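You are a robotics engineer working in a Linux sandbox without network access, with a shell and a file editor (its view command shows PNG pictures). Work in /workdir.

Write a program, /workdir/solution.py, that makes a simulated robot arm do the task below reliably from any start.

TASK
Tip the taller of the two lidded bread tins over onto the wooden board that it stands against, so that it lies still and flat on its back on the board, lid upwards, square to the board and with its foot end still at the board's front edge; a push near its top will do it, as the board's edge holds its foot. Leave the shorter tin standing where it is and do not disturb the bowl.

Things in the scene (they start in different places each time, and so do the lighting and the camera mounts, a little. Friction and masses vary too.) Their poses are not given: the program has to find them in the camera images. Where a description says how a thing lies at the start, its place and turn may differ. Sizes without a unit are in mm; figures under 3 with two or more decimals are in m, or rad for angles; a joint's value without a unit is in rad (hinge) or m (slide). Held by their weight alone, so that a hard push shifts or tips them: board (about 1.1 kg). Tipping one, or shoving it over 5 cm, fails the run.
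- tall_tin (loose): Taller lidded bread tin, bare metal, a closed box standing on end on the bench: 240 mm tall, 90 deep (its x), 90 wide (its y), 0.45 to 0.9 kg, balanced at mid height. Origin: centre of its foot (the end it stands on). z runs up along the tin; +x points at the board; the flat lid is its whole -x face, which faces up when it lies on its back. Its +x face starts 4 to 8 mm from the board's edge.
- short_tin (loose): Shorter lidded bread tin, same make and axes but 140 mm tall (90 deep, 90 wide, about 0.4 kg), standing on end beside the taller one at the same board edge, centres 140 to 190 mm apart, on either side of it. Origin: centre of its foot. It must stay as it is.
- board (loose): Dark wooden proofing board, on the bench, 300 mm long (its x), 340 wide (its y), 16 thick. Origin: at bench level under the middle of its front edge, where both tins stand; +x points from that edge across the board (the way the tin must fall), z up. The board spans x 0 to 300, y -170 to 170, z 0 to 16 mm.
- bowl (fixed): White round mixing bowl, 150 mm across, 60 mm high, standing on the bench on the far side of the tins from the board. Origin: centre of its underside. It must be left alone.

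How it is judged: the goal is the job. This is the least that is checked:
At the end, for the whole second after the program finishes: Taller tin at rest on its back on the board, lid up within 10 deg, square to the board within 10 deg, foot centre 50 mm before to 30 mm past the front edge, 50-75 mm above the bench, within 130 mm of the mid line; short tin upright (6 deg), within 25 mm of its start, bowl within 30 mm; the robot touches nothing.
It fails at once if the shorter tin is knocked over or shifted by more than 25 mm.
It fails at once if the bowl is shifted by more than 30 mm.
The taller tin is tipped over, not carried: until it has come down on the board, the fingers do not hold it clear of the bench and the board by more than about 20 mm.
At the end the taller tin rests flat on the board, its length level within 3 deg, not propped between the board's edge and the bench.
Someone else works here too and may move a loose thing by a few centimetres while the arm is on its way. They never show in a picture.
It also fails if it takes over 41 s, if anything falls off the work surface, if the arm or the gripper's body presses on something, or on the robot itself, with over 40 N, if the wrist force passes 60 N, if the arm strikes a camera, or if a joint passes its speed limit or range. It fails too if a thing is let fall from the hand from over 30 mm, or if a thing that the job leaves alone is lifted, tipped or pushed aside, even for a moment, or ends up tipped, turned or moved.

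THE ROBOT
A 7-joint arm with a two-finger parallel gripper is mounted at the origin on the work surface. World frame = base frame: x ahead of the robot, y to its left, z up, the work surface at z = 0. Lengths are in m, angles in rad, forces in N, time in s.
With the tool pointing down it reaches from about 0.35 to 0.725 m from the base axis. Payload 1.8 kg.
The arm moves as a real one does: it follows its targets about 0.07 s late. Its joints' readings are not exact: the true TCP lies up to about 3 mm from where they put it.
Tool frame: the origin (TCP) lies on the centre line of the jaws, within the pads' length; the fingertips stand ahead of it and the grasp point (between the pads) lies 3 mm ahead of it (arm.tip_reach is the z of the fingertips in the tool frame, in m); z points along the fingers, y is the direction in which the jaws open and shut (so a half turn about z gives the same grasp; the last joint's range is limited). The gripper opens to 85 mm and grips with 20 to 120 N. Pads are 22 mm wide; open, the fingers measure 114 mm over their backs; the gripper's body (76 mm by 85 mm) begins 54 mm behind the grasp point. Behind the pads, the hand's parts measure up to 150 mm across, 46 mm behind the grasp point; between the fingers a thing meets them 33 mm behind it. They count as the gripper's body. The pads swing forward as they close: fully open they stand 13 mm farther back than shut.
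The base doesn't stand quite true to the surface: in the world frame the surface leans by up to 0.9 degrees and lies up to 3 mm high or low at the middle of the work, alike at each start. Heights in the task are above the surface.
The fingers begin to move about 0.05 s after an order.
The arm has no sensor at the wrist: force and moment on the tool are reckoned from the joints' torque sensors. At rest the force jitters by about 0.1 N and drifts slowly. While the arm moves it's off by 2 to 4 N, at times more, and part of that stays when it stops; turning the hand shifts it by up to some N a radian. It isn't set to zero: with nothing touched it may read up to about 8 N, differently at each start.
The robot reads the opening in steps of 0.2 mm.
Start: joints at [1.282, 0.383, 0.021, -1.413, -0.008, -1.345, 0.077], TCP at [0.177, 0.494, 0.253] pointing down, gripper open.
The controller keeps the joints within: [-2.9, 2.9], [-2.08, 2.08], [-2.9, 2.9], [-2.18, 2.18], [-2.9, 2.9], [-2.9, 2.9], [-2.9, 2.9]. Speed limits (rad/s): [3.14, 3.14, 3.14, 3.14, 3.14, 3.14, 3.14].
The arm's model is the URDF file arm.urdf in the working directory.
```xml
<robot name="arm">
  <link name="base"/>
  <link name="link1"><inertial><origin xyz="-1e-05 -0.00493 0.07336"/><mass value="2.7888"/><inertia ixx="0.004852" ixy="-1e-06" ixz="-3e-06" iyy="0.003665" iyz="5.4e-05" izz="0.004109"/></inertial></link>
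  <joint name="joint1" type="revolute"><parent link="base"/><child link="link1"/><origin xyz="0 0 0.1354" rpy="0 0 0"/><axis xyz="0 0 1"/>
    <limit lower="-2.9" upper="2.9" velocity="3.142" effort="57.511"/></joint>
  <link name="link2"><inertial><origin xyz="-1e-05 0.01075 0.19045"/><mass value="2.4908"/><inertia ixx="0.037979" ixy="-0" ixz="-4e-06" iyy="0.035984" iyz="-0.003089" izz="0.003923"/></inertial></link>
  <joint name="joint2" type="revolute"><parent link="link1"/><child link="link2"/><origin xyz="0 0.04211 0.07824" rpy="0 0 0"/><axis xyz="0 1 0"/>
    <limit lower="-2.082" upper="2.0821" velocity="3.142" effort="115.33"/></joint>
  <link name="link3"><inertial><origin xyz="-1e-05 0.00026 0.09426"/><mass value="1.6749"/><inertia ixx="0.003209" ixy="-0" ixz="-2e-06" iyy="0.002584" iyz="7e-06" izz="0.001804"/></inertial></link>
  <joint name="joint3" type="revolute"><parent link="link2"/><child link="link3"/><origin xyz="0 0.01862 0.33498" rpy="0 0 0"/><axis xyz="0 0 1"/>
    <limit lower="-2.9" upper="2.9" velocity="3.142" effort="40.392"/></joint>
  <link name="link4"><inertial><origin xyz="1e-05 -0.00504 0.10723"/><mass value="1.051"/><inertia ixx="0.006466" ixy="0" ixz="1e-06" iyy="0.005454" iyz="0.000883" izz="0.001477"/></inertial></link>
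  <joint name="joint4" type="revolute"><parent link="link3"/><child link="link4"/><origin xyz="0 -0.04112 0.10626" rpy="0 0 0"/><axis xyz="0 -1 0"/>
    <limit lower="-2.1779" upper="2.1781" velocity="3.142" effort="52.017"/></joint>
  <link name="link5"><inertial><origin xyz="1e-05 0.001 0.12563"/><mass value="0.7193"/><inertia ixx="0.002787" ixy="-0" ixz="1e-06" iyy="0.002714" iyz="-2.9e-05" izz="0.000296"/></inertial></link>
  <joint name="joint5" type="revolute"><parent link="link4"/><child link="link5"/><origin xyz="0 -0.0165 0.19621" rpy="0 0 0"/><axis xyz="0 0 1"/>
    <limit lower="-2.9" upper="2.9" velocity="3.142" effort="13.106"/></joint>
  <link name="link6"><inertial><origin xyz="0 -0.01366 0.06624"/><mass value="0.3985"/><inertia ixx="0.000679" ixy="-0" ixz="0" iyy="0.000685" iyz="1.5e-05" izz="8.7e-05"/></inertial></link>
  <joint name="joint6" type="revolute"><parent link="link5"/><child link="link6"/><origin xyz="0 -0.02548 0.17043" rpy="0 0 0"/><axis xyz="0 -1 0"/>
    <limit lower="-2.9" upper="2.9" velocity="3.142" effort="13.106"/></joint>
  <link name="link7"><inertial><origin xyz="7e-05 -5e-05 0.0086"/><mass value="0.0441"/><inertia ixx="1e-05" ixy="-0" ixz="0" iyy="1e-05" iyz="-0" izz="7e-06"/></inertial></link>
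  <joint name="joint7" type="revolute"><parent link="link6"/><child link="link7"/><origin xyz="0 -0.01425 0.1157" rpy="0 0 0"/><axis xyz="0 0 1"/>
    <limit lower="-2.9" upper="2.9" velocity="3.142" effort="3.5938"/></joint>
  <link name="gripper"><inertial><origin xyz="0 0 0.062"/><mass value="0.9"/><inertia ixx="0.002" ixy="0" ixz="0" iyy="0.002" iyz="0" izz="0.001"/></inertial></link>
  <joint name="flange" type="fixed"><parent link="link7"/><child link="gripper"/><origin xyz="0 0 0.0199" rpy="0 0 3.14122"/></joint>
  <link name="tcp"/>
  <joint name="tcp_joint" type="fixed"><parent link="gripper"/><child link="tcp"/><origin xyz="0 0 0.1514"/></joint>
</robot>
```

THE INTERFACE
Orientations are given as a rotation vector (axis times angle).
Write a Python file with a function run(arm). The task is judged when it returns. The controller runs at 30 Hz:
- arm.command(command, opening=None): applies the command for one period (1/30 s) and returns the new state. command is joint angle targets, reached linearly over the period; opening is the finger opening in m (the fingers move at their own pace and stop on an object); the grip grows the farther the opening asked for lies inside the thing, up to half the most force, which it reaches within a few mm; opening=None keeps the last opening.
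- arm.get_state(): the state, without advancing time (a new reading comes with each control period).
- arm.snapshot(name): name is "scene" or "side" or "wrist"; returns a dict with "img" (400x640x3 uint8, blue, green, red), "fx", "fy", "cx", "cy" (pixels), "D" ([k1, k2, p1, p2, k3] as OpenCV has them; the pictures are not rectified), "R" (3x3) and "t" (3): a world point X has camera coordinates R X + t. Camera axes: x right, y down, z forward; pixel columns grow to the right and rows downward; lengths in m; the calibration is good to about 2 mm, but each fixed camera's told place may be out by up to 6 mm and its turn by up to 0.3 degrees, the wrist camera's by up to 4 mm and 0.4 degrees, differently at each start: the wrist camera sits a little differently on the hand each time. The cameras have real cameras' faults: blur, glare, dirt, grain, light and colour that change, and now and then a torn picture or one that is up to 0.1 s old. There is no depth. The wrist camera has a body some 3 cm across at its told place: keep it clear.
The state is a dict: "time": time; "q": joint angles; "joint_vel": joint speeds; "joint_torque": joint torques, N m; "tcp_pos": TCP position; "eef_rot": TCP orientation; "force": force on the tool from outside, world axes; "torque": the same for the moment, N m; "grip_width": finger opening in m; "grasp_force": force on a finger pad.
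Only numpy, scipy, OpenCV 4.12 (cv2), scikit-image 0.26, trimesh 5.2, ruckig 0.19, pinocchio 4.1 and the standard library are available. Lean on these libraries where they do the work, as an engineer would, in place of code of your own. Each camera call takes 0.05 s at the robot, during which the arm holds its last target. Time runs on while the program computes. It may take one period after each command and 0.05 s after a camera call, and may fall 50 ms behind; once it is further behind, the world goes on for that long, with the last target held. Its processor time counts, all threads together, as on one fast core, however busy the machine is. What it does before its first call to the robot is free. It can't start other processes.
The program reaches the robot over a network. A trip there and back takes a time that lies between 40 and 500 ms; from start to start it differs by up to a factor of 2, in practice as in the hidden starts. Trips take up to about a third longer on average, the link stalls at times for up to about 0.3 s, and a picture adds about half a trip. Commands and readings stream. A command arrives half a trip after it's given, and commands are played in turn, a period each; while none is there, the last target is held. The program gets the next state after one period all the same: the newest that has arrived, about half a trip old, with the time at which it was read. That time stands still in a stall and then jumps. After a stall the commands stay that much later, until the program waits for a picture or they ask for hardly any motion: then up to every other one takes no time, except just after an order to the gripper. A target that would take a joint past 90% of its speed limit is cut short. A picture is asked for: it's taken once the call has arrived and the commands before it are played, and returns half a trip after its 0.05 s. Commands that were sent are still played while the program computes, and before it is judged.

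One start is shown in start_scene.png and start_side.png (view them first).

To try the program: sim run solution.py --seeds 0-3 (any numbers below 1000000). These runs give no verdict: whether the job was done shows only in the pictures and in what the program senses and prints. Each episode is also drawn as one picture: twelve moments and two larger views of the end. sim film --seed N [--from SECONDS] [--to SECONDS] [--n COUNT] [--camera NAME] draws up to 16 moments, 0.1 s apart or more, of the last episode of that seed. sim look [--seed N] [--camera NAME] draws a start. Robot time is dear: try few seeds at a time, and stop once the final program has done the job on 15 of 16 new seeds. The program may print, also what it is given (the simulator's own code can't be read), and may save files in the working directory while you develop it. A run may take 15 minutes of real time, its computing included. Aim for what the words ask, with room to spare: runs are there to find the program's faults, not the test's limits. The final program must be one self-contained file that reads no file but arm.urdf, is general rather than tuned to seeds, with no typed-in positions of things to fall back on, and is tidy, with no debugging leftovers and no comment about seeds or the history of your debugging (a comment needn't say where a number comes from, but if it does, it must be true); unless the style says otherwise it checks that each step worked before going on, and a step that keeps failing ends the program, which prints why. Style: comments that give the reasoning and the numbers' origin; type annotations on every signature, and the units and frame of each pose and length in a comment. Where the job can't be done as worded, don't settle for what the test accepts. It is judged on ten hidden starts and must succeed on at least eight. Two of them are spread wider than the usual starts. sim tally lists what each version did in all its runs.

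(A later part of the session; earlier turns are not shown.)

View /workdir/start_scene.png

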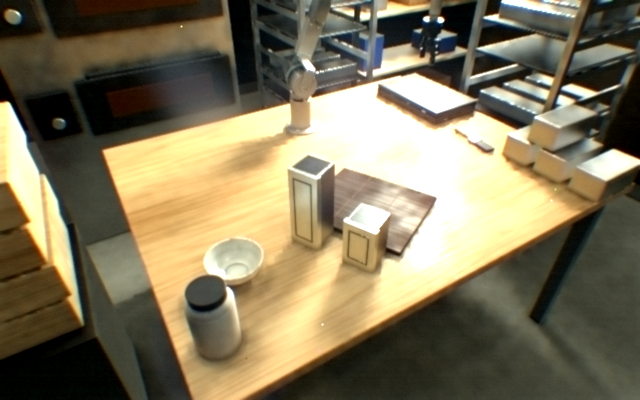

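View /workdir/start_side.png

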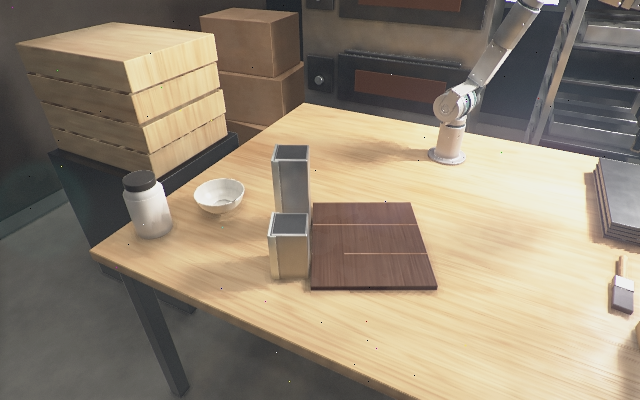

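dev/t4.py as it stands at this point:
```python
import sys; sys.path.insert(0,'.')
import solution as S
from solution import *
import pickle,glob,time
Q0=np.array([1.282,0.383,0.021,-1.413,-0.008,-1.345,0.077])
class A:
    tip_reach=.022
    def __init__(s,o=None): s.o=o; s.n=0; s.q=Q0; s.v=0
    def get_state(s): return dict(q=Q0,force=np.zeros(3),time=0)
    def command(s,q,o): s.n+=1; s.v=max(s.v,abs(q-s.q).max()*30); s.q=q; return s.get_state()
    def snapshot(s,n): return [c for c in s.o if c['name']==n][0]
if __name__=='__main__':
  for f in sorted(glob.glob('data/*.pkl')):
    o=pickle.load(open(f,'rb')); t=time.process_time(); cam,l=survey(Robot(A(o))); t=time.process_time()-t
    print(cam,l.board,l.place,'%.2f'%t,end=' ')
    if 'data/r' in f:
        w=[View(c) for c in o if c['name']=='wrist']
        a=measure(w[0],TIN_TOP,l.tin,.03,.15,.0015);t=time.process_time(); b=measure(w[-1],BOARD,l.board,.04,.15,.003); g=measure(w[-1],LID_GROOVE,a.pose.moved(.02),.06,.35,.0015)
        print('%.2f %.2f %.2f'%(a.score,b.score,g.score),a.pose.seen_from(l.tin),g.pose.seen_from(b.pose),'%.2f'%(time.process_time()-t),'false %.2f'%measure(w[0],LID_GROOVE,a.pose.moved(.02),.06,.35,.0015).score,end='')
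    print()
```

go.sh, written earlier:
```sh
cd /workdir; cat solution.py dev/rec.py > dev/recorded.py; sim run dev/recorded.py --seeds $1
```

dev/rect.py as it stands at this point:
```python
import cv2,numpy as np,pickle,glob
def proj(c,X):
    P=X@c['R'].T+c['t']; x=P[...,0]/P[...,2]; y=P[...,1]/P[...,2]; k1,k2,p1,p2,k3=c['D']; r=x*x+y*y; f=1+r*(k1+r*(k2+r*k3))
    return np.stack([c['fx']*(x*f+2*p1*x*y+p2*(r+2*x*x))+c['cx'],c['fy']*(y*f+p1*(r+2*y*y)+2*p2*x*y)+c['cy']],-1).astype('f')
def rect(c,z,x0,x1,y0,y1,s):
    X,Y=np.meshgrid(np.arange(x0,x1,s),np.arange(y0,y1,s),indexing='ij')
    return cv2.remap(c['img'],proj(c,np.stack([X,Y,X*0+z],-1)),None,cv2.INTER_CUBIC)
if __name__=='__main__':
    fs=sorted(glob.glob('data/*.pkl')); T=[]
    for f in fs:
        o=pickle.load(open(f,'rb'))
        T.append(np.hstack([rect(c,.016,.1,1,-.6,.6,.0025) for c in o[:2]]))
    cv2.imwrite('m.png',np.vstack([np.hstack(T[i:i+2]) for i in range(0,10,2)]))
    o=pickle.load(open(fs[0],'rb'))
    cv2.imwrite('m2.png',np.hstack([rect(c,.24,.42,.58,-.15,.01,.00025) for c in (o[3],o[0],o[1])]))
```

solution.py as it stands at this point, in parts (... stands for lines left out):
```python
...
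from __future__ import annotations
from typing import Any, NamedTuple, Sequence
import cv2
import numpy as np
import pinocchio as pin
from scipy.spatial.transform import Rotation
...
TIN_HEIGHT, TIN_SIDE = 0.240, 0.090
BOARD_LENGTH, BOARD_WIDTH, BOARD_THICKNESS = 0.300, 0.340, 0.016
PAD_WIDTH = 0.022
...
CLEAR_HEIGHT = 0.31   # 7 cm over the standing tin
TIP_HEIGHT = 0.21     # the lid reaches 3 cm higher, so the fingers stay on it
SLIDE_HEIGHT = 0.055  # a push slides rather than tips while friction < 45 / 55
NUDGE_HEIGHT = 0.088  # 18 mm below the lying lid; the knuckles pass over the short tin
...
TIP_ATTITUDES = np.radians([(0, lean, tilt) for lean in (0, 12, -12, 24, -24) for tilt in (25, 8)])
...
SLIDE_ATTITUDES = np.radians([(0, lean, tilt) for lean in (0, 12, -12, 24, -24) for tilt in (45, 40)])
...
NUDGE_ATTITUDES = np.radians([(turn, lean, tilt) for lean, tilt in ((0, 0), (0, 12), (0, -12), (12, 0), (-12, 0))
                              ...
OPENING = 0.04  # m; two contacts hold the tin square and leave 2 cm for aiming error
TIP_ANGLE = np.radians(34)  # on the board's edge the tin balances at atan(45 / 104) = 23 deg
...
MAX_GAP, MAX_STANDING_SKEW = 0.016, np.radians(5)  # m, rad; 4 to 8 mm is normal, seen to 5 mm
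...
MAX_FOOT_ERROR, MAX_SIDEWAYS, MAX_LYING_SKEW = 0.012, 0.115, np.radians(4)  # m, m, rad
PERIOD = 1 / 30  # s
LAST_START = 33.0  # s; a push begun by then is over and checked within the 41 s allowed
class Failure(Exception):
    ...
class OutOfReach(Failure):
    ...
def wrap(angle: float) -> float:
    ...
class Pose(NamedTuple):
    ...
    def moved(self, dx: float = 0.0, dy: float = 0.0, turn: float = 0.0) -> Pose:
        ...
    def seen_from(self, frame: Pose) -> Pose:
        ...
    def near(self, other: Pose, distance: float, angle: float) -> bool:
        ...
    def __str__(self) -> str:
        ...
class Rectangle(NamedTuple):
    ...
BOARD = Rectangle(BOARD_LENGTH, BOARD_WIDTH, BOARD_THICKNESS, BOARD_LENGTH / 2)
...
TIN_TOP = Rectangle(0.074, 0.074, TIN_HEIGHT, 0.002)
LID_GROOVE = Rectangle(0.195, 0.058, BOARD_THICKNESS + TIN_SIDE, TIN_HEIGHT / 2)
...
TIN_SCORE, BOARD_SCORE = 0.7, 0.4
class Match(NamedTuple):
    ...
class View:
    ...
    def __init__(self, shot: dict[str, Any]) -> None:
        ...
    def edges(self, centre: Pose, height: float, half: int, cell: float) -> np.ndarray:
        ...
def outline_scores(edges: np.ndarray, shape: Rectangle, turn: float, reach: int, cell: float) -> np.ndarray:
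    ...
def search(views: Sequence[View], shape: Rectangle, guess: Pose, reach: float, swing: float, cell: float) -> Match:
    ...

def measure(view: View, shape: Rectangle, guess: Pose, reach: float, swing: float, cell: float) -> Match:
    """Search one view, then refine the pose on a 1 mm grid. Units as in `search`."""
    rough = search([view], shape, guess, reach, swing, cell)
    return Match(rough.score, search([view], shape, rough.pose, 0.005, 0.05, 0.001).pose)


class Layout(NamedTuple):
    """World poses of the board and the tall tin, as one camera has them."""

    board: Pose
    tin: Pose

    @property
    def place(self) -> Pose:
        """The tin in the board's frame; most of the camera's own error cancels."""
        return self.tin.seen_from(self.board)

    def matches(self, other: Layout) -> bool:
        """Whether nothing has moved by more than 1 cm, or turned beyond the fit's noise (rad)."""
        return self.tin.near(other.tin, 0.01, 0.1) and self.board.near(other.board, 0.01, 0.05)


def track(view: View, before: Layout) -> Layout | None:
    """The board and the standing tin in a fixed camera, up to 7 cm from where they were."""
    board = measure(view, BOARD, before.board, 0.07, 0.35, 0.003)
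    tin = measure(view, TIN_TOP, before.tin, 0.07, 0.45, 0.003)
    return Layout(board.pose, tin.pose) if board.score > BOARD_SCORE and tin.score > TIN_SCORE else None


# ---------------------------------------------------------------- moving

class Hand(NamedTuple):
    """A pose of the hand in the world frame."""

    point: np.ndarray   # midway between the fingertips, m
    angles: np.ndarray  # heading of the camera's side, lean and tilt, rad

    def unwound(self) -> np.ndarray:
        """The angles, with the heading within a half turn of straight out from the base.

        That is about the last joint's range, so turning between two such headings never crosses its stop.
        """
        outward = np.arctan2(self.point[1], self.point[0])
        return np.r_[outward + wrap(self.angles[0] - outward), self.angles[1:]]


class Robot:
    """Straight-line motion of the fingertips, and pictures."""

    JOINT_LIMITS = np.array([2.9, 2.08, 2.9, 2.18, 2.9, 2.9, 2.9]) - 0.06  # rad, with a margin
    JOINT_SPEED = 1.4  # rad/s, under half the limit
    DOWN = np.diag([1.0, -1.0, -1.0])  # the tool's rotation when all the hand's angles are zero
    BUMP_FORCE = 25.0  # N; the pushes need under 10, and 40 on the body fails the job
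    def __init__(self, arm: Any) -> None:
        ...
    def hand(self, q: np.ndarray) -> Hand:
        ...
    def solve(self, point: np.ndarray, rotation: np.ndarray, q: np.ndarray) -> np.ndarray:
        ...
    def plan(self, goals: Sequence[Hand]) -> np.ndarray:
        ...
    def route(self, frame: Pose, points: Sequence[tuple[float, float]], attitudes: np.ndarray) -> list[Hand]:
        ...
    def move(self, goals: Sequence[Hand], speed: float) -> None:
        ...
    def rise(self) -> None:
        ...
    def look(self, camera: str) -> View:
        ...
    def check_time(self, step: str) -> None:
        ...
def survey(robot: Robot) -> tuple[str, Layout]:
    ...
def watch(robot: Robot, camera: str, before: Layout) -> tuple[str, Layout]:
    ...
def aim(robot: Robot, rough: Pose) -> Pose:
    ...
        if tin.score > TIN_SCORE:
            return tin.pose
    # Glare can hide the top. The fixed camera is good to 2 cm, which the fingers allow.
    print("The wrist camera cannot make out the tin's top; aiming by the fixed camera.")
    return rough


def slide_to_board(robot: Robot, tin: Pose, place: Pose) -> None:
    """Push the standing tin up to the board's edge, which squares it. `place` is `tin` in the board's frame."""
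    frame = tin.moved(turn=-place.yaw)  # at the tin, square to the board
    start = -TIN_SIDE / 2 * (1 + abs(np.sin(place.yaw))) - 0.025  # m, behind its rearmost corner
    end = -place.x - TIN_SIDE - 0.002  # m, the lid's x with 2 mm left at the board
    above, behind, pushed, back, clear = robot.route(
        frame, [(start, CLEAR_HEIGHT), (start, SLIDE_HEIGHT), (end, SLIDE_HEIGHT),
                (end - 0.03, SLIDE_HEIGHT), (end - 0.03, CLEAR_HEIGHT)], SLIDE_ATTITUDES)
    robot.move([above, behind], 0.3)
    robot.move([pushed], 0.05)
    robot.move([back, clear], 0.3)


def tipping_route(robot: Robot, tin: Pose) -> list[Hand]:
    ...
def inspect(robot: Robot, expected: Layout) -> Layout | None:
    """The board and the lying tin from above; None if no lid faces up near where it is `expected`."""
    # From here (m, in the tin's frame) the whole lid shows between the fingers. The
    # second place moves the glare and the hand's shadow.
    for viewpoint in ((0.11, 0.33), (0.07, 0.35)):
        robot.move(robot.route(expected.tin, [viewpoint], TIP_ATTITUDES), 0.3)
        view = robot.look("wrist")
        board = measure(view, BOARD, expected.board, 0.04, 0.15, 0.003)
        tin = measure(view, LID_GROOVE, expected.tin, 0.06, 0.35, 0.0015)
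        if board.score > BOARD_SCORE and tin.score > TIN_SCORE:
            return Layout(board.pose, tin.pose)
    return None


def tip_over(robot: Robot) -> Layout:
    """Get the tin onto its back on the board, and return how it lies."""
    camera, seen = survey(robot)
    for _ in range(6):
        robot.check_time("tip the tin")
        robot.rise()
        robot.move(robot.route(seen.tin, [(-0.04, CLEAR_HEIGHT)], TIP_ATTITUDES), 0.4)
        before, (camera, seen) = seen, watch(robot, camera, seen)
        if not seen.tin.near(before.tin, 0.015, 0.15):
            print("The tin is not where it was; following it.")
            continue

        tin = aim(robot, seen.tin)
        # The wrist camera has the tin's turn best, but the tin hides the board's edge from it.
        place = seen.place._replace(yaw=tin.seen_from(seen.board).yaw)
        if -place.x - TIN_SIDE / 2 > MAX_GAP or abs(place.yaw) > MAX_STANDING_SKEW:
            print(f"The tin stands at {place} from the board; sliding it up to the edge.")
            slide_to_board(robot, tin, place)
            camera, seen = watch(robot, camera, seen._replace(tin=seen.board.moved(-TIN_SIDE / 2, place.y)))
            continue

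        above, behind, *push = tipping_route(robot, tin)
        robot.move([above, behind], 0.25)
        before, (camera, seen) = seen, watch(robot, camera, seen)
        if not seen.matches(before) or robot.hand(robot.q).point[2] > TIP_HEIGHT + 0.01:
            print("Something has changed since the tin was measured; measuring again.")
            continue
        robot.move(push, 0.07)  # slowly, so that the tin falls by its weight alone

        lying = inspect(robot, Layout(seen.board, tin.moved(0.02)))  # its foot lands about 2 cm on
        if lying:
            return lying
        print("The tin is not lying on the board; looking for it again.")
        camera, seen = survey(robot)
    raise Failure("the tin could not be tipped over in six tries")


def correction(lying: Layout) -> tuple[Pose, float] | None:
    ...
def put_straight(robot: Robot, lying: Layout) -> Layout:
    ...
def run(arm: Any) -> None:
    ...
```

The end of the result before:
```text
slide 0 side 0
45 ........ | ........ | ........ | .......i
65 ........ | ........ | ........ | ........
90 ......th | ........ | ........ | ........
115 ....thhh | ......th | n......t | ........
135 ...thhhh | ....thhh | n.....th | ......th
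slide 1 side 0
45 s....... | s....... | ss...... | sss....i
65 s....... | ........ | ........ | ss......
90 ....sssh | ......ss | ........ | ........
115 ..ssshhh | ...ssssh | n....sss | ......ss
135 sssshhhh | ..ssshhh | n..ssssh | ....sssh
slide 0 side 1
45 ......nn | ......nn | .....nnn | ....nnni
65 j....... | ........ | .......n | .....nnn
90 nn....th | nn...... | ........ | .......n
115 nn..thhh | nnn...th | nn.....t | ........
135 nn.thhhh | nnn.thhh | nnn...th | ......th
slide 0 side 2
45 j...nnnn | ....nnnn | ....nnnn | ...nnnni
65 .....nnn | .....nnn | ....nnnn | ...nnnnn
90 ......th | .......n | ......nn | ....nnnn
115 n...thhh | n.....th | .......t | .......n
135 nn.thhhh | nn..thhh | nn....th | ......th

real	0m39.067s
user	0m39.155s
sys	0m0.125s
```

```bash
cd /workdir; sh dev/go.sh 8-13
```

```text
seed 8: ran (17.6 s, 0.34 s of it while the program computed)
  peaks (forces smoothed over 0.04 s; joint_speed as a share of its limit): {'wrist_N': 9.37, 'joint_speed': 0.5}
  printed:
    The tin lies at (-25 mm, -87 mm, -0.1 deg) from the board; nudging it.
    Done: the tin lies lid up with its foot at (-3 mm, -89 mm, 0.4 deg) in the board's frame.
    data/r1799217853908.pkl
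seed 9: ran (17.54 s, 0.41 s of it while the program computed)
  peaks (forces smoothed over 0.04 s; joint_speed as a share of its limit): {'wrist_N': 3.19, 'joint_speed': 0.51}
  printed:
    The tin lies at (-38 mm, -75 mm, 0.7 deg) from the board; nudging it.
    Done: the tin lies lid up with its foot at (-0 mm, -74 mm, 0.1 deg) in the board's frame.
    data/r1799217853989.pkl
seed 10: ran (17.21 s, 0.39 s of it while the program computed)
  peaks (forces smoothed over 0.04 s; joint_speed as a share of its limit): {'wrist_N': 2.95, 'joint_speed': 0.45}
  printed:
    The tin lies at (-33 mm, 93 mm, 0.2 deg) from the board; nudging it.
    Done: the tin lies lid up with its foot at (-3 mm, 93 mm, 0.2 deg) in the board's frame.
    data/r1799217852813.pkl
seed 11: ran (17.51 s, 0.36 s of it while the program computed)
  peaks (forces smoothed over 0.04 s; joint_speed as a share of its limit): {'wrist_N': 5.03, 'joint_speed': 0.43}
  printed:
    The tin lies at (-35 mm, -73 mm, 0.3 deg) from the board; nudging it.
    Done: the tin lies lid up with its foot at (-1 mm, -73 mm, -0.4 deg) in the board's frame.
    data/r1799217853673.pkl
seed 12: ran (17.16 s, 0.44 s of it while the program computed)
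  peaks (forces smoothed over 0.04 s; joint_speed as a share of its limit): {'wrist_N': 10.82, 'joint_speed': 0.56}
  printed:
    The tin lies at (-37 mm, 94 mm, -0.5 deg) from the board; nudging it.
    Done: the tin lies lid up with its foot at (3 mm, 93 mm, -2.0 deg) in the board's frame.
    data/r1799217868213.pkl
seed 13: ran (17.24 s, 0.45 s of it while the program computed)
  peaks (forces smoothed over 0.04 s; joint_speed as a share of its limit): {'wrist_N': 3.54, 'joint_speed': 0.45}
  printed:
    The tin lies at (-37 mm, 98 mm, -0.7 deg) from the board; nudging it.
    Done: the tin lies lid up with its foot at (0 mm, 97 mm, -0.7 deg) in the board's frame.
    data/r1799217868509.pkl
seed 8 drawn, picture: /workdir/pics/film_24_8.png
seed 9 drawn, picture: /workdir/pics/film_24_9.png
seed 10 drawn, picture: /workdir/pics/film_24_10.png
seed 11 drawn, picture: /workdir/pics/film_24_11.png
seed 12 drawn, picture: /workdir/pics/film_24_12.png
seed 13 drawn, picture: /workdir/pics/film_24_13.png
6 run
```

View /workdir/pics/film_24_12.png

```bash
cd /workdir; sim film --seed 12 --from 6.5 --to 14.5 --n 16 --camera wrist; sim film --seed 8 --from 10.5 --to 14.5 --n 16 --camera scene
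```

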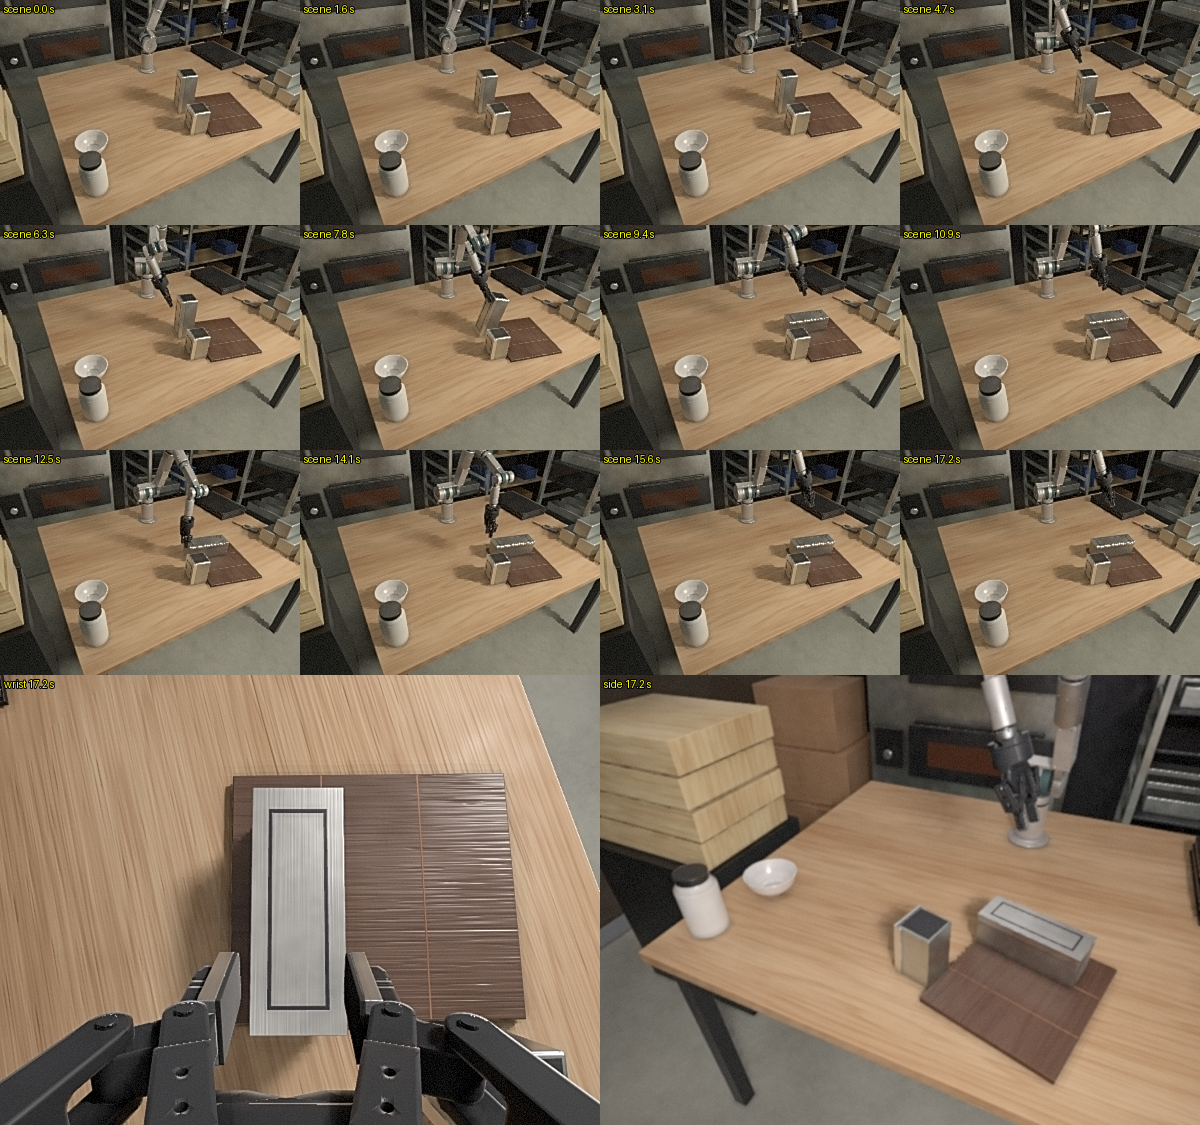

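```text
picture: /workdir/pics/part_1_12.png
picture: /workdir/pics/part_2_8.png
```

View /workdir/pics/part_1_12.png

```bash
cd /workdir; cat > dev/rec.py <<'E'

_run = run
INJECT = None
def run(arm):
    import pickle, time
    shots = []; log = []
    class Rec:
        tip_reach = arm.tip_reach
        def command(self, *a, **k):
            s = arm.command(*a, **k); log.append([s['time'], *s['force'], *s['tcp_pos']]); return s
        def get_state(self): return arm.get_state()
        def snapshot(self, n):
            c = arm.snapshot(n); shots.append(dict(c, name=n, time=arm.get_state()['time'])); return c
    r = Rec()
    try:
        _run(r)
        r.snapshot('side'); r.snapshot('scene')
    finally:
        fn = f'data/r{int(time.time()*1000)}.pkl'; pickle.dump(shots, open(fn, 'wb')); np.save(fn[:-4], log); print(fn)
E
sh dev/go.sh 12; cat > dev/t6.py <<'E'
import sys; sys.path.insert(0,'dev')
from t4 import *
f=sorted(glob.glob('data/r*.npy'))[-1]; L=np.load(f)
for r in L[::4]:
    if 5.5<r[0]<14.5: print(r[0].round(2),r[1:4].round(1),(r[4:]*1e3).round())
o=pickle.load(open(f[:-3]+'pkl','rb')); cam,l=survey(Robot(A(o)))
print(l.board, measure(View(o[-2]),BOARD,l.board,.04,.15,.003).pose)
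E
python3 dev/t6.py
```

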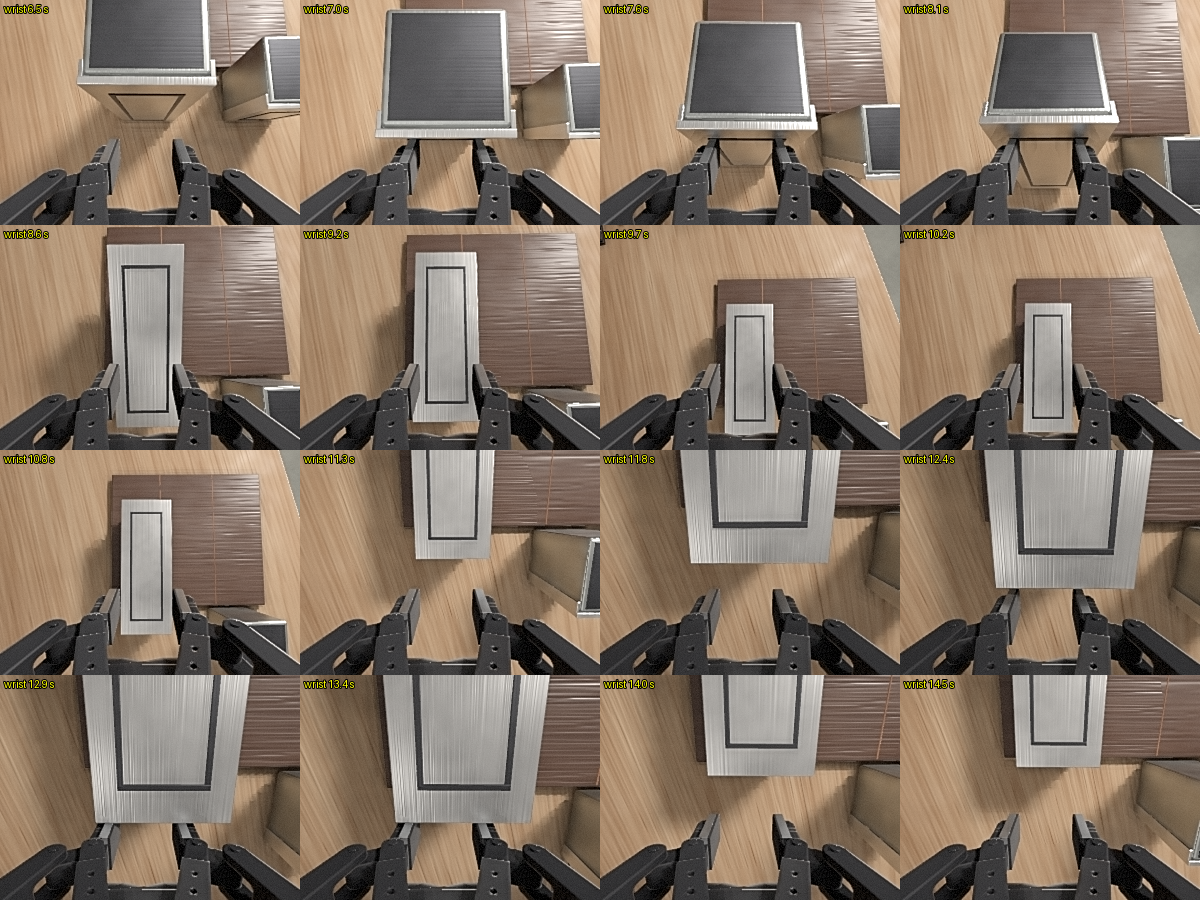

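```text
seed 12: ran (17.73 s, 0.43 s of it while the program computed)
  peaks (forces smoothed over 0.04 s; joint_speed as a share of its limit): {'wrist_N': 10.82, 'joint_speed': 0.56}
  printed:
    The tin lies at (-37 mm, 94 mm, -0.5 deg) from the board; nudging it.
    Done: the tin lies lid up with its foot at (3 mm, 93 mm, -2.0 deg) in the board's frame.
    data/r1799217908667.pkl
seed 12 drawn, picture: /workdir/pics/film_25_12.png
1 run
6.0 [ 1.2  2.5 -0.5] [ 508. -146.  228.]
6.12 [ 1.8  2.6 -0.3] [ 508. -145.  227.]
6.27 [ 1.5  2.5 -0.3] [ 508. -145.  227.]
6.38 [ 1.9  2.1 -0.3] [ 508. -144.  226.]
6.51 [ 1.2  0.3 -0.9] [ 509. -140.  225.]
6.66 [ 1.3  0.7 -0. ] [ 513. -126.  226.]
6.8 [1.7 1.8 1. ] [ 516. -114.  227.]
6.92 [1.8 2.2 0.7] [ 517. -108.  228.]
7.06 [ 2.6  1.7 -0.8] [ 518. -106.  229.]
7.19 [ 0.8 -1.   1.1] [ 519. -100.  232.]
7.32 [-0.7  0.3  2.9] [524. -84. 237.]
7.45 [ 0.3 -0.4  2.8] [526. -74. 239.]
7.6 [1.  0.1 2.6] [529. -64. 241.]
7.72 [ 0.8 -0.   1.7] [531. -56. 242.]
7.85 [ 1.2 -0.1  1.7] [534. -46. 243.]
7.99 [0.4 0.7 0.7] [536. -34. 244.]
8.12 [0.7 1.4 0. ] [538. -26. 245.]
8.27 [ 0.8  1.2 -0.2] [541. -18. 245.]
8.4 [ 0.5  1.1 -0.3] [543. -10. 245.]
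8.52 [ 1.2  2.  -1.1] [546.  -3. 245.]
8.66 [ 0.5  2.2 -0.3] [548.   6. 245.]
8.79 [ 0.7  2.6 -0.3] [551.  15. 245.]
8.93 [-0.2  3.  -0.2] [553.  21. 245.]
9.06 [-0.1  3.1  0.5] [553.  21. 243.]
9.18 [0.5 2.6 1. ] [552.  21. 243.]
9.32 [ 0.3  2.2 -1. ] [551.  23. 253.]
9.46 [ 0.8  0.1 -0.8] [556.  33. 286.]
9.59 [0.9 2.5 0.4] [560.  55. 322.]
9.71 [0.2 3.9 0.6] [562.  65. 341.]
9.85 [ 0.2  3.2 -0.1] [562.  61. 344.]
10.38 [ 1.   2.6 -1.3] [563.  64. 347.]
10.49 [ 1.1  2.5 -1.4] [563.  64. 347.]
10.63 [ 1.6  3.2 -0.1] [563.  63. 347.]
10.75 [0.3 1.7 0.8] [560.  50. 333.]
10.88 [-0.2  1.   0.5] [551.  27. 308.]
11.04 [ 0.2  2.7 -0.1] [541.  -1. 275.]
11.16 [ 0.1  1.  -0.3] [534. -20. 250.]
11.31 [-0.5  1.6  0.8] [526. -45. 218.]
11.43 [0.9 1.3 1.9] [522. -58. 187.]
11.56 [1.3 3.3 1.8] [521. -62. 150.]
11.69 [ 0.9  4.  -0.9] [520. -61. 119.]
11.83 [0.6 3.5 1.3] [519. -63. 110.]
11.98 [0.9 3.7 1.5] [519. -64. 109.]
12.1 [1.  3.1 1.2] [519. -64. 108.]
12.22 [0.9 1.8 0.1] [520. -60. 107.]
12.38 [ 0.5  1.6 -0.4] [520. -49. 106.]
12.5 [ 0.6  2.8 -0.2] [522. -41. 106.]
12.62 [-1.   1.  -1.1] [523. -40. 106.]
12.77 [-0.9 -0.  -2.2] [525. -38. 107.]
12.88 [-0.4  1.  -1.7] [527. -29. 107.]
13.03 [-0.1  2.  -1.8] [530. -18. 107.]
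13.17 [-0.8  1.  -2.2] [531. -15. 107.]
13.3 [-1.2  1.7 -1.8] [532.  -9. 107.]
13.43 [-0.6  2.2 -1.4] [533.  -5. 107.]
13.57 [-0.9  2.5 -1. ] [533.  -5. 107.]
13.7 [-0.6  4.2 -0.5] [533.  -5. 107.]
13.84 [ 0.5  4.1 -1.2] [528. -23. 119.]
13.98 [1.4 1.5 0.1] [527. -28. 144.]
14.11 [1.7 3.3 0.8] [528. -23. 171.]
14.24 [ 0.8  2.1 -0.1] [529. -25. 191.]
14.38 [ 0.6  2.6 -0.1] [528. -24. 198.]
(641 mm, -22 mm, 76.5 deg) (656 mm, -27 mm, 76.5 deg)
```

```bash
cd /workdir; python3 - <<'E'
s=open('solution.py').read()
a=s.index("    def matches("); b=s.index("def track(")
s=s[:a]+'''    def matches(self, other: Layout) -> bool:
        """Whether the tin and the board's edge are where they were, to 1 cm and the fits' noise (rad).

        A shift of the board along its edge does not matter to the push, and the
        fit, which may take the board's side for its top, is unsteady that way.
        """
        return (self.tin.near(other.tin, 0.01, 0.1) and abs(self.place.x - other.place.x) < 0.01
                and abs(wrap(self.board.yaw - other.board.yaw)) < 0.05)


'''+s[b:]
s=s.replace("the pushes need under 10, and","the pushes need about 5, and")
open('solution.py','w').write(s)
E
cat > dev/inject.py <<'E'

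_watch = watch; _put = put_straight; calls = [0]; LAST_START = 38
def shove(robot, frame, a, b, z, att):
    home = robot.hand(robot.q); robot.rise()
    h = robot.route(frame, [(a, .31), (a, z), (b, z), (b - .03, z), (b - .03, .31)], att)
    robot.move(h[:2], .4); robot.move(h[2:3], .08); robot.move(h[3:], .4)
    robot.move([Hand(np.r_[home.point[:2], max(.31, home.point[2])], home.angles), home], .4)
def watch(robot, camera, before):
    calls[0] += 1; s = np.sign(before.place.y)
    if MODE == 'away' and calls[0] == 1:
        shove(robot, before.tin.moved(turn=np.pi + .25*s), -.08, -.008, .06, SLIDE_ATTITUDES)
    if MODE == 'late' and calls[0] == 2:
        shove(robot, before.tin.moved(turn=-s*np.pi/2), -.07, -.012, .05, SLIDE_ATTITUDES)
    if MODE == 'board' and calls[0] == 1:
        shove(robot, before.board.moved(.16, s*.17, -s*np.pi/2), -.03, .035, .010, NUDGE_ATTITUDES)
    r = _watch(robot, camera, before); print('   watch', round(robot.arm.get_state()['time'],1), r[0], r[1].tin, r[1].place); return r
def put_straight(robot, lying):
    if MODE == 'skew':
        s = np.sign(lying.place.y)
        shove(robot, lying.tin.moved(.2, s*.045, -s*np.pi/2), -.025, .025, .088, NUDGE_ATTITUDES); lying = inspect(robot, lying)
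    return _put(robot, lying)
E
cat > dev/inj.sh <<'E'
cd /workdir; (cat solution.py; echo "MODE='$1'"; cat dev/inject.py dev/rec.py) > dev/inj_$1.py; sim run dev/inj_$1.py --seeds $2
E
sh dev/inj.sh away 10; sh dev/inj.sh late 11;  sh dev/inj.sh board 9; sh dev/inj.sh skew 13
```

```text
seed 10: ran (34.54 s, 0.53 s of it while the program computed)
  peaks (forces smoothed over 0.04 s; joint_speed as a share of its limit): {'wrist_N': 4.81, 'joint_speed': 0.51}
  printed:
       watch 13.7 side (438 mm, -160 mm, 92.1 deg) (-84 mm, 87 mm, 17.1 deg)
    The tin is not where it was; following it.
       watch 14.6 side (438 mm, -160 mm, 92.1 deg) (-84 mm, 87 mm, 17.1 deg)
    The tin stands at (-84 mm, 87 mm, 15.2 deg) from the board; sliding it up to the edge.
       watch 20.2 side (459 mm, -130 mm, 75.0 deg) (-50 mm, 74 mm, 0.0 deg)
       watch 21.1 side (459 mm, -130 mm, 75.0 deg) (-50 mm, 74 mm, 0.0 deg)
       watch 22.9 side (459 mm, -130 mm, 75.0 deg) (-50 mm, 74 mm, 0.0 deg)
    The tin lies at (-33 mm, 60 mm, -0.1 deg) from the board; nudging it.
    Done: the tin lies lid up with its foot at (2 mm, 60 mm, -0.1 deg) in the board's frame.
    data/r1799217970247.pkl
seed 10 drawn, picture: /workdir/pics/film_26_10.png
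1 run
seed 11: ran (8.77 s, 0.28 s of it while the program computed)
  peaks (forces smoothed over 0.04 s; joint_speed as a share of its limit): {'wrist_N': 5.03, 'joint_speed': 0.43}
  printed:
       watch 4.4 side (578 mm, -163 mm, 69.0 deg) (-60 mm, -61 mm, 0.2 deg)
    Stopped: the tin at (578 mm, -163 mm, 159.0 deg) is out of the arm's reach.
    data/r1799217979042.pkl
seed 11 drawn, picture: /workdir/pics/film_27_11.png
1 run
seed 9: ran (25.12 s, 0.47 s of it while the program computed)
  peaks (forces smoothed over 0.04 s; joint_speed as a share of its limit): {'wrist_N': 4.32, 'joint_speed': 0.46}
  printed:
       watch 11.1 side (573 mm, -165 mm, 106.5 deg) (-48 mm, -75 mm, -0.5 deg)
       watch 13.1 side (573 mm, -166 mm, 106.5 deg) (-49 mm, -75 mm, -0.5 deg)
    The tin lies at (-38 mm, -90 mm, 0.2 deg) from the board; nudging it.
    Done: the tin lies lid up with its foot at (-0 mm, -90 mm, 0.2 deg) in the board's frame.
    data/r1799218001897.pkl
seed 9 drawn, picture: /workdir/pics/film_28_9.png
1 run
seed 13: ran (31.17 s, 0.47 s of it while the program computed)
  peaks (forces smoothed over 0.04 s; joint_speed as a share of its limit): {'wrist_N': 3.32, 'joint_speed': 0.48}
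  printed:
       watch 3.8 side (473 mm, 80 mm, 79.5 deg) (-54 mm, 112 mm, -0.7 deg)
       watch 5.8 side (473 mm, 80 mm, 79.5 deg) (-53 mm, 113 mm, -0.7 deg)
    The tin lies at (-40 mm, 91 mm, -8.2 deg) from the board; nudging it.
    The tin lies at (-46 mm, 87 mm, -2.4 deg) from the board; nudging it.
    Done: the tin lies lid up with its foot at (0 mm, 88 mm, -0.4 deg) in the board's frame.
    data/r1799218022912.pkl
seed 13 drawn, picture: /workdir/pics/film_29_13.png
1 run
```

```bash
cd /workdir; cat > dev/t7.py <<'E'
import sys; sys.path.insert(0,'dev')
from t4 import *
seen=set()
for f in sorted(glob.glob('data/*.pkl')):
    o=pickle.load(open(f,'rb')); cam,l=survey(Robot(A(o)))
    if str(l.tin) in seen: continue
    seen.add(str(l.tin)); out=cam
    for n in('side','scene'):
        v=View(A(o).snapshot(n)); k=track(v,l)
        out+=' | '+(str(k.place) if k else 'none').ljust(30)
    print(out)
E
python3 dev/t7.py; python3 - <<'E'
s=open('solution.py').read()
def rep(a,b,n=1):
    global s
    assert s.count(a)==n,(a,s.count(a)); s=s.replace(a,b)
rep('''class Layout(NamedTuple):''','''def measure_board(view: View, guess: Pose) -> Match:
    """The board's pose, up to 7 cm and 0.35 rad from `guess`.

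    The sides that face the camera are as dark as the top, so the outline is that
    of the board's middle plane, widened by the parallax between top and bottom.
    """
    x, y, z = -view.shot["R"].T @ view.shot["t"]
    camera = Pose(x, y, 0.0).seen_from(guess.moved(BOARD.ahead))
    outline = BOARD._replace(length=BOARD_LENGTH + BOARD_THICKNESS * abs(camera.x) / z,
                             width=BOARD_WIDTH + BOARD_THICKNESS * abs(camera.y) / z, height=BOARD_THICKNESS / 2)
    return measure(view, outline, guess, 0.07, 0.35, 0.003)


class Layout(NamedTuple):''')
rep("measure(view, BOARD, before.board, 0.07, 0.35, 0.003)","measure_board(view, before.board)")
rep("measure(view, BOARD, expected.board, 0.04, 0.15, 0.003)","measure_board(view, expected.board)")
rep('''        A shift of the board along its edge does not matter to the push, and the
        fit, which may take the board's side for its top, is unsteady that way.
''','''        A shift of the board along its edge does not matter to the push.
''')
open('solution.py','w').write(s)
E
echo; python3 dev/t7.py
```

View /workdir/pics/film_26_10.png

```text
side | (-56 mm, 101 mm, 1.0 deg)      | (-58 mm, 118 mm, 0.2 deg)     
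side | (-49 mm, 81 mm, 1.4 deg)       | (-47 mm, 71 mm, 1.4 deg)      
side | (-51 mm, 93 mm, -0.7 deg)      | (-48 mm, 102 mm, 0.2 deg)     
side | (-53 mm, -73 mm, 1.0 deg)      | (-51 mm, -67 mm, -1.6 deg)    
side | (-46 mm, 85 mm, -1.5 deg)      | (-47 mm, 79 mm, 0.4 deg)      
side | (-51 mm, 89 mm, -1.9 deg)      | (-52 mm, 97 mm, -1.7 deg)     
side | (-51 mm, 93 mm, 1.9 deg)       | none                          
side | (-50 mm, -68 mm, -0.7 deg)     | none                          
side | (-55 mm, 108 mm, 1.0 deg)      | (-53 mm, 107 mm, 1.0 deg)     
side | (-61 mm, -60 mm, 0.2 deg)      | (-49 mm, -61 mm, -0.7 deg)    
side | (-48 mm, -70 mm, 0.3 deg)      | (-42 mm, -75 mm, 0.5 deg)     
side | (-48 mm, -61 mm, 0.0 deg)      | (-44 mm, -62 mm, 2.9 deg)     
side | (-52 mm, 103 mm, -1.5 deg)     | (-45 mm, 98 mm, -1.0 deg)     
side | (-54 mm, 112 mm, -0.7 deg)     | (-48 mm, 110 mm, 1.7 deg)     
side | (-48 mm, -60 mm, 0.0 deg)      | (-48 mm, -60 mm, 2.2 deg)     

side | (-50 mm, 91 mm, 0.7 deg)       | (-58 mm, 96 mm, 1.4 deg)      
side | (-52 mm, 68 mm, 1.2 deg)       | (-52 mm, 69 mm, 0.5 deg)      
side | (-48 mm, 80 mm, -1.0 deg)      | (-54 mm, 87 mm, -0.5 deg)     
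side | (-56 mm, -86 mm, 0.2 deg)      | (-53 mm, -86 mm, -0.8 deg)    
side | (-49 mm, 71 mm, -1.7 deg)      | (-50 mm, 67 mm, 0.5 deg)      
side | (-43 mm, 85 mm, -1.7 deg)      | (-55 mm, 86 mm, -1.7 deg)     
side | (-55 mm, 82 mm, 1.0 deg)       | none                          
side | (-49 mm, -77 mm, -1.0 deg)     | none                          
side | (-50 mm, 94 mm, 1.0 deg)       | (-56 mm, 92 mm, 1.4 deg)      
side | (-54 mm, -73 mm, 0.2 deg)      | (-52 mm, -75 mm, -0.5 deg)    
side | (-51 mm, -85 mm, -0.1 deg)     | (-50 mm, -83 mm, -0.1 deg)    
side | (-50 mm, -77 mm, 0.0 deg)      | (-52 mm, -67 mm, 1.4 deg)     
side | (-49 mm, 92 mm, -1.4 deg)      | (-50 mm, 83 mm, -0.7 deg)     
side | (-55 mm, 97 mm, -1.0 deg)      | (-51 mm, 94 mm, 1.9 deg)      
side | (-50 mm, -76 mm, 0.0 deg)      | (-52 mm, -67 mm, 1.4 deg)
```

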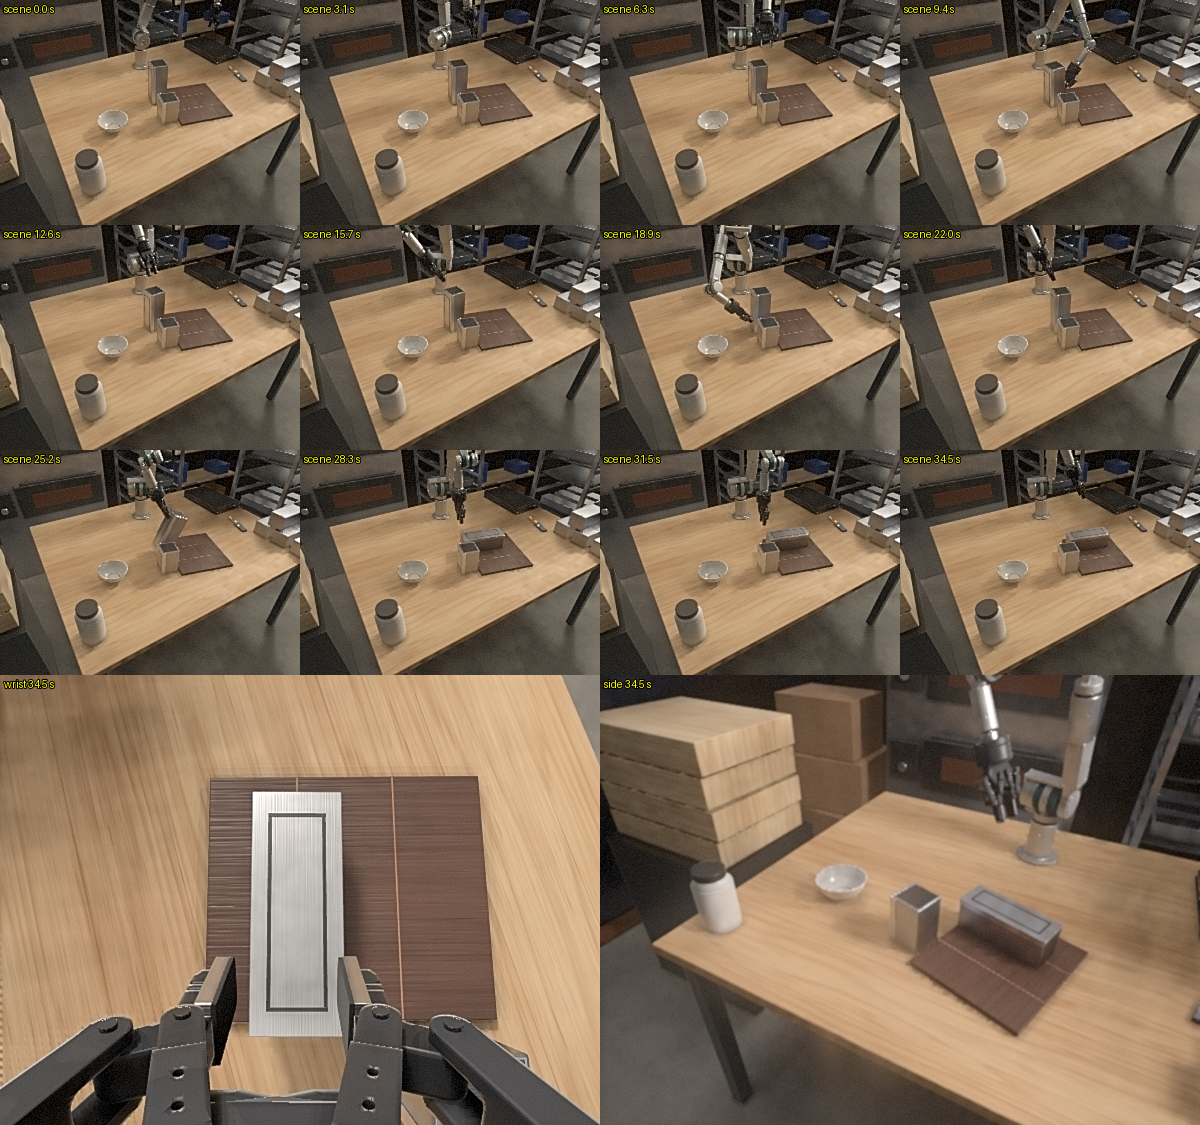

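```bash
cd /workdir; python3 - <<'E'
s=open('solution.py').read()
def rep(a,b,n=1):
    global s
    assert s.count(a)==n,(a,s.count(a)); s=s.replace(a,b)
a=s.index("def aim("); b=s.index("def slide_to_board(")
s=s[:a]+'''def aim(robot: Robot, camera: str, rough: Pose) -> Pose:
    """The standing tin's pose, which the fixed `camera` has as `rough`, from the wrist above it.

    From one viewpoint the short tin's top can pass for the tall one's, so a
    second camera has to agree before anything is touched.
    """
    for _ in range(2):
        tin = measure(robot.look("wrist"), TIN_TOP, rough, 0.035, 0.15, 0.0015)
        if tin.score > TIN_SCORE:
            return tin.pose
    # Glare can hide the top. The fixed cameras' mean is good to about 1 cm, which the fingers allow.
    tin = measure(robot.look("scene" if camera == "side" else "side"), TIN_TOP, rough, 0.035, 0.15, 0.003)
    if tin.score > TIN_SCORE:
        return Pose(*np.mean([rough, tin.pose], axis=0))
    raise Failure("no second camera confirms where the tall tin stands")


'''+s[b:]
rep('''def slide_to_board(robot: Robot, tin: Pose, place: Pose) -> None:
    """Push the standing tin up to the board's edge, which squares it. `place` is `tin` in the board's frame."""
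''','''def slide_to_board(robot: Robot, tin: Pose, place: Pose) -> bool:
    """Push the standing tin square and up to the board's edge; False if that is out of reach.

    `place` is `tin` in the board's frame.
    """
''')
rep('''    end = -place.x - TIN_SIDE - 0.002  # m, the lid's x with 2 mm left at the board
    above, behind, pushed, back, clear = robot.route(
        frame, [(start, CLEAR_HEIGHT), (start, SLIDE_HEIGHT), (end, SLIDE_HEIGHT),
                (end - 0.03, SLIDE_HEIGHT), (end - 0.03, CLEAR_HEIGHT)], SLIDE_ATTITUDES)
''','''    end = -place.x - TIN_SIDE - 0.003  # m, the lid's x with 3 mm left at the board
    try:
        above, behind, pushed, back, clear = robot.route(
            frame, [(start, CLEAR_HEIGHT), (start, SLIDE_HEIGHT), (end, SLIDE_HEIGHT),
                    (end - 0.03, SLIDE_HEIGHT), (end - 0.03, CLEAR_HEIGHT)], SLIDE_ATTITUDES)
    except OutOfReach:
        return False
''')
rep('''    robot.move([back, clear], 0.3)
''','''    robot.move([back, clear], 0.3)
    return True
''')
rep("tin = aim(robot, seen.tin)","tin = aim(robot, camera, seen.tin)")
rep('''            slide_to_board(robot, tin, place)
            camera, seen = watch(robot, camera, seen._replace(tin=seen.board.moved(-TIN_SIDE / 2, place.y)))
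            continue
''','''            if slide_to_board(robot, tin, place):
                camera, seen = watch(robot, camera, seen._replace(tin=seen.board.moved(-TIN_SIDE / 2, place.y)))
                continue
            # From a few cm off it still falls with its middle on the board, and can be nudged home.
            print("The slide is out of reach; tipping the tin from where it stands.")
''')
rep('''        if not seen.matches(before) or robot.hand(robot.q).point[2] > TIP_HEIGHT + 0.01:
''','''        drawn_up = robot.hand(robot.q).point[2] > TIP_HEIGHT + 0.01  # for a fresh survey
        if drawn_up or not seen.matches(before):
''')
open('solution.py','w').write(s)
s=open('dev/inject.py').read()
rep("shove(robot, before.tin.moved(turn=-s*np.pi/2), -.07, -.012, .05, SLIDE_ATTITUDES)","shove(robot, before.tin.moved(turn=np.pi + .15*s), -.08, -.008, .06, SLIDE_ATTITUDES)")
s+='''
if MODE == 'late': slide_to_board = lambda *a: False
if MODE == 'scene':
    _look = Robot.look
    def look(self, c):
        v = _look(self, c)
        if c == 'side': v.log_grey[:] = 4
        return v
    Robot.look = look; MAX_SIDEWAYS = .06
if MODE == 'blind':
    _look = Robot.look; wc = [0]
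    def look(self, c):
        v = _look(self, c); wc[0] += c == 'wrist'
        if c == 'wrist' and wc[0] <= 3: v.log_grey[:] = 4
        return v
    Robot.look = look
    def put_straight(robot, lying):
        shove(robot, lying.tin, -.025, -lying.place.x + .022, .088, NUDGE_ATTITUDES); return _put(robot, inspect(robot, lying._replace(tin=lying.tin.moved(.05))))
'''
open('dev/inject.py','w').write(s)
E
sh dev/inj.sh late 13 & sh dev/inj.sh scene 1 & sh dev/inj.sh blind 2; wait
```

```text
seed 1: ran (3.82 s, 0.79 s of it while the program computed)
  peaks (forces smoothed over 0.04 s; joint_speed as a share of its limit): {'wrist_N': 0.51, 'joint_speed': 0.02}
  printed:
    Stopped: the cameras show no tall tin standing at the board.
    data/r1799218119175.pkl
1 run
seed 2: ran (28.47 s, 0.62 s of it while the program computed)
  peaks (forces smoothed over 0.04 s; joint_speed as a share of its limit): {'wrist_N': 6.66, 'joint_speed': 0.54}
  printed:
       watch 4.0 side (529 mm, -164 mm, 70.1 deg) (-44 mm, 85 mm, -1.7 deg)
       watch 6.6 side (530 mm, -163 mm, 70.1 deg) (-43 mm, 85 mm, -1.7 deg)
    The tin lies at (20 mm, 88 mm, -0.9 deg) from the board; nudging it.
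    Done: the tin lies lid up with its foot at (-6 mm, 87 mm, -0.8 deg) in the board's frame.
    data/r1799218137908.pkl
seed 2 drawn, picture: /workdir/pics/film_31_2.png
1 run
seed 13: ran (39.08 s, 0.64 s of it while the program computed)
  peaks (forces smoothed over 0.04 s; joint_speed as a share of its limit): {'wrist_N': 4.28, 'joint_speed': 0.5}
  printed:
       watch 3.8 side (473 mm, 80 mm, 79.5 deg) (-55 mm, 97 mm, -1.0 deg)
       watch 16.5 side (471 mm, 43 mm, 77.6 deg) (-92 mm, 93 mm, -2.9 deg)
    Something has changed since the tin was measured; measuring again.
       watch 18.1 side (471 mm, 43 mm, 77.6 deg) (-92 mm, 93 mm, -2.9 deg)
    The tin stands at (-92 mm, 93 mm, -3.8 deg) from the board; sliding it up to the edge.
    The slide is out of reach; tipping the tin from where it stands.
       watch 20.2 side (471 mm, 43 mm, 77.6 deg) (-92 mm, 93 mm, -2.9 deg)
    The tin lies at (-15 mm, 74 mm, 9.2 deg) from the board; nudging it.
    The tin lies at (-24 mm, 76 mm, 2.0 deg) from the board; nudging it.
    Done: the tin lies lid up with its foot at (-1 mm, 74 mm, 0.1 deg) in the board's frame.
    data/r1799218143914.pkl
seed 13 drawn, picture: /workdir/pics/film_30_13.png
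1 run
```

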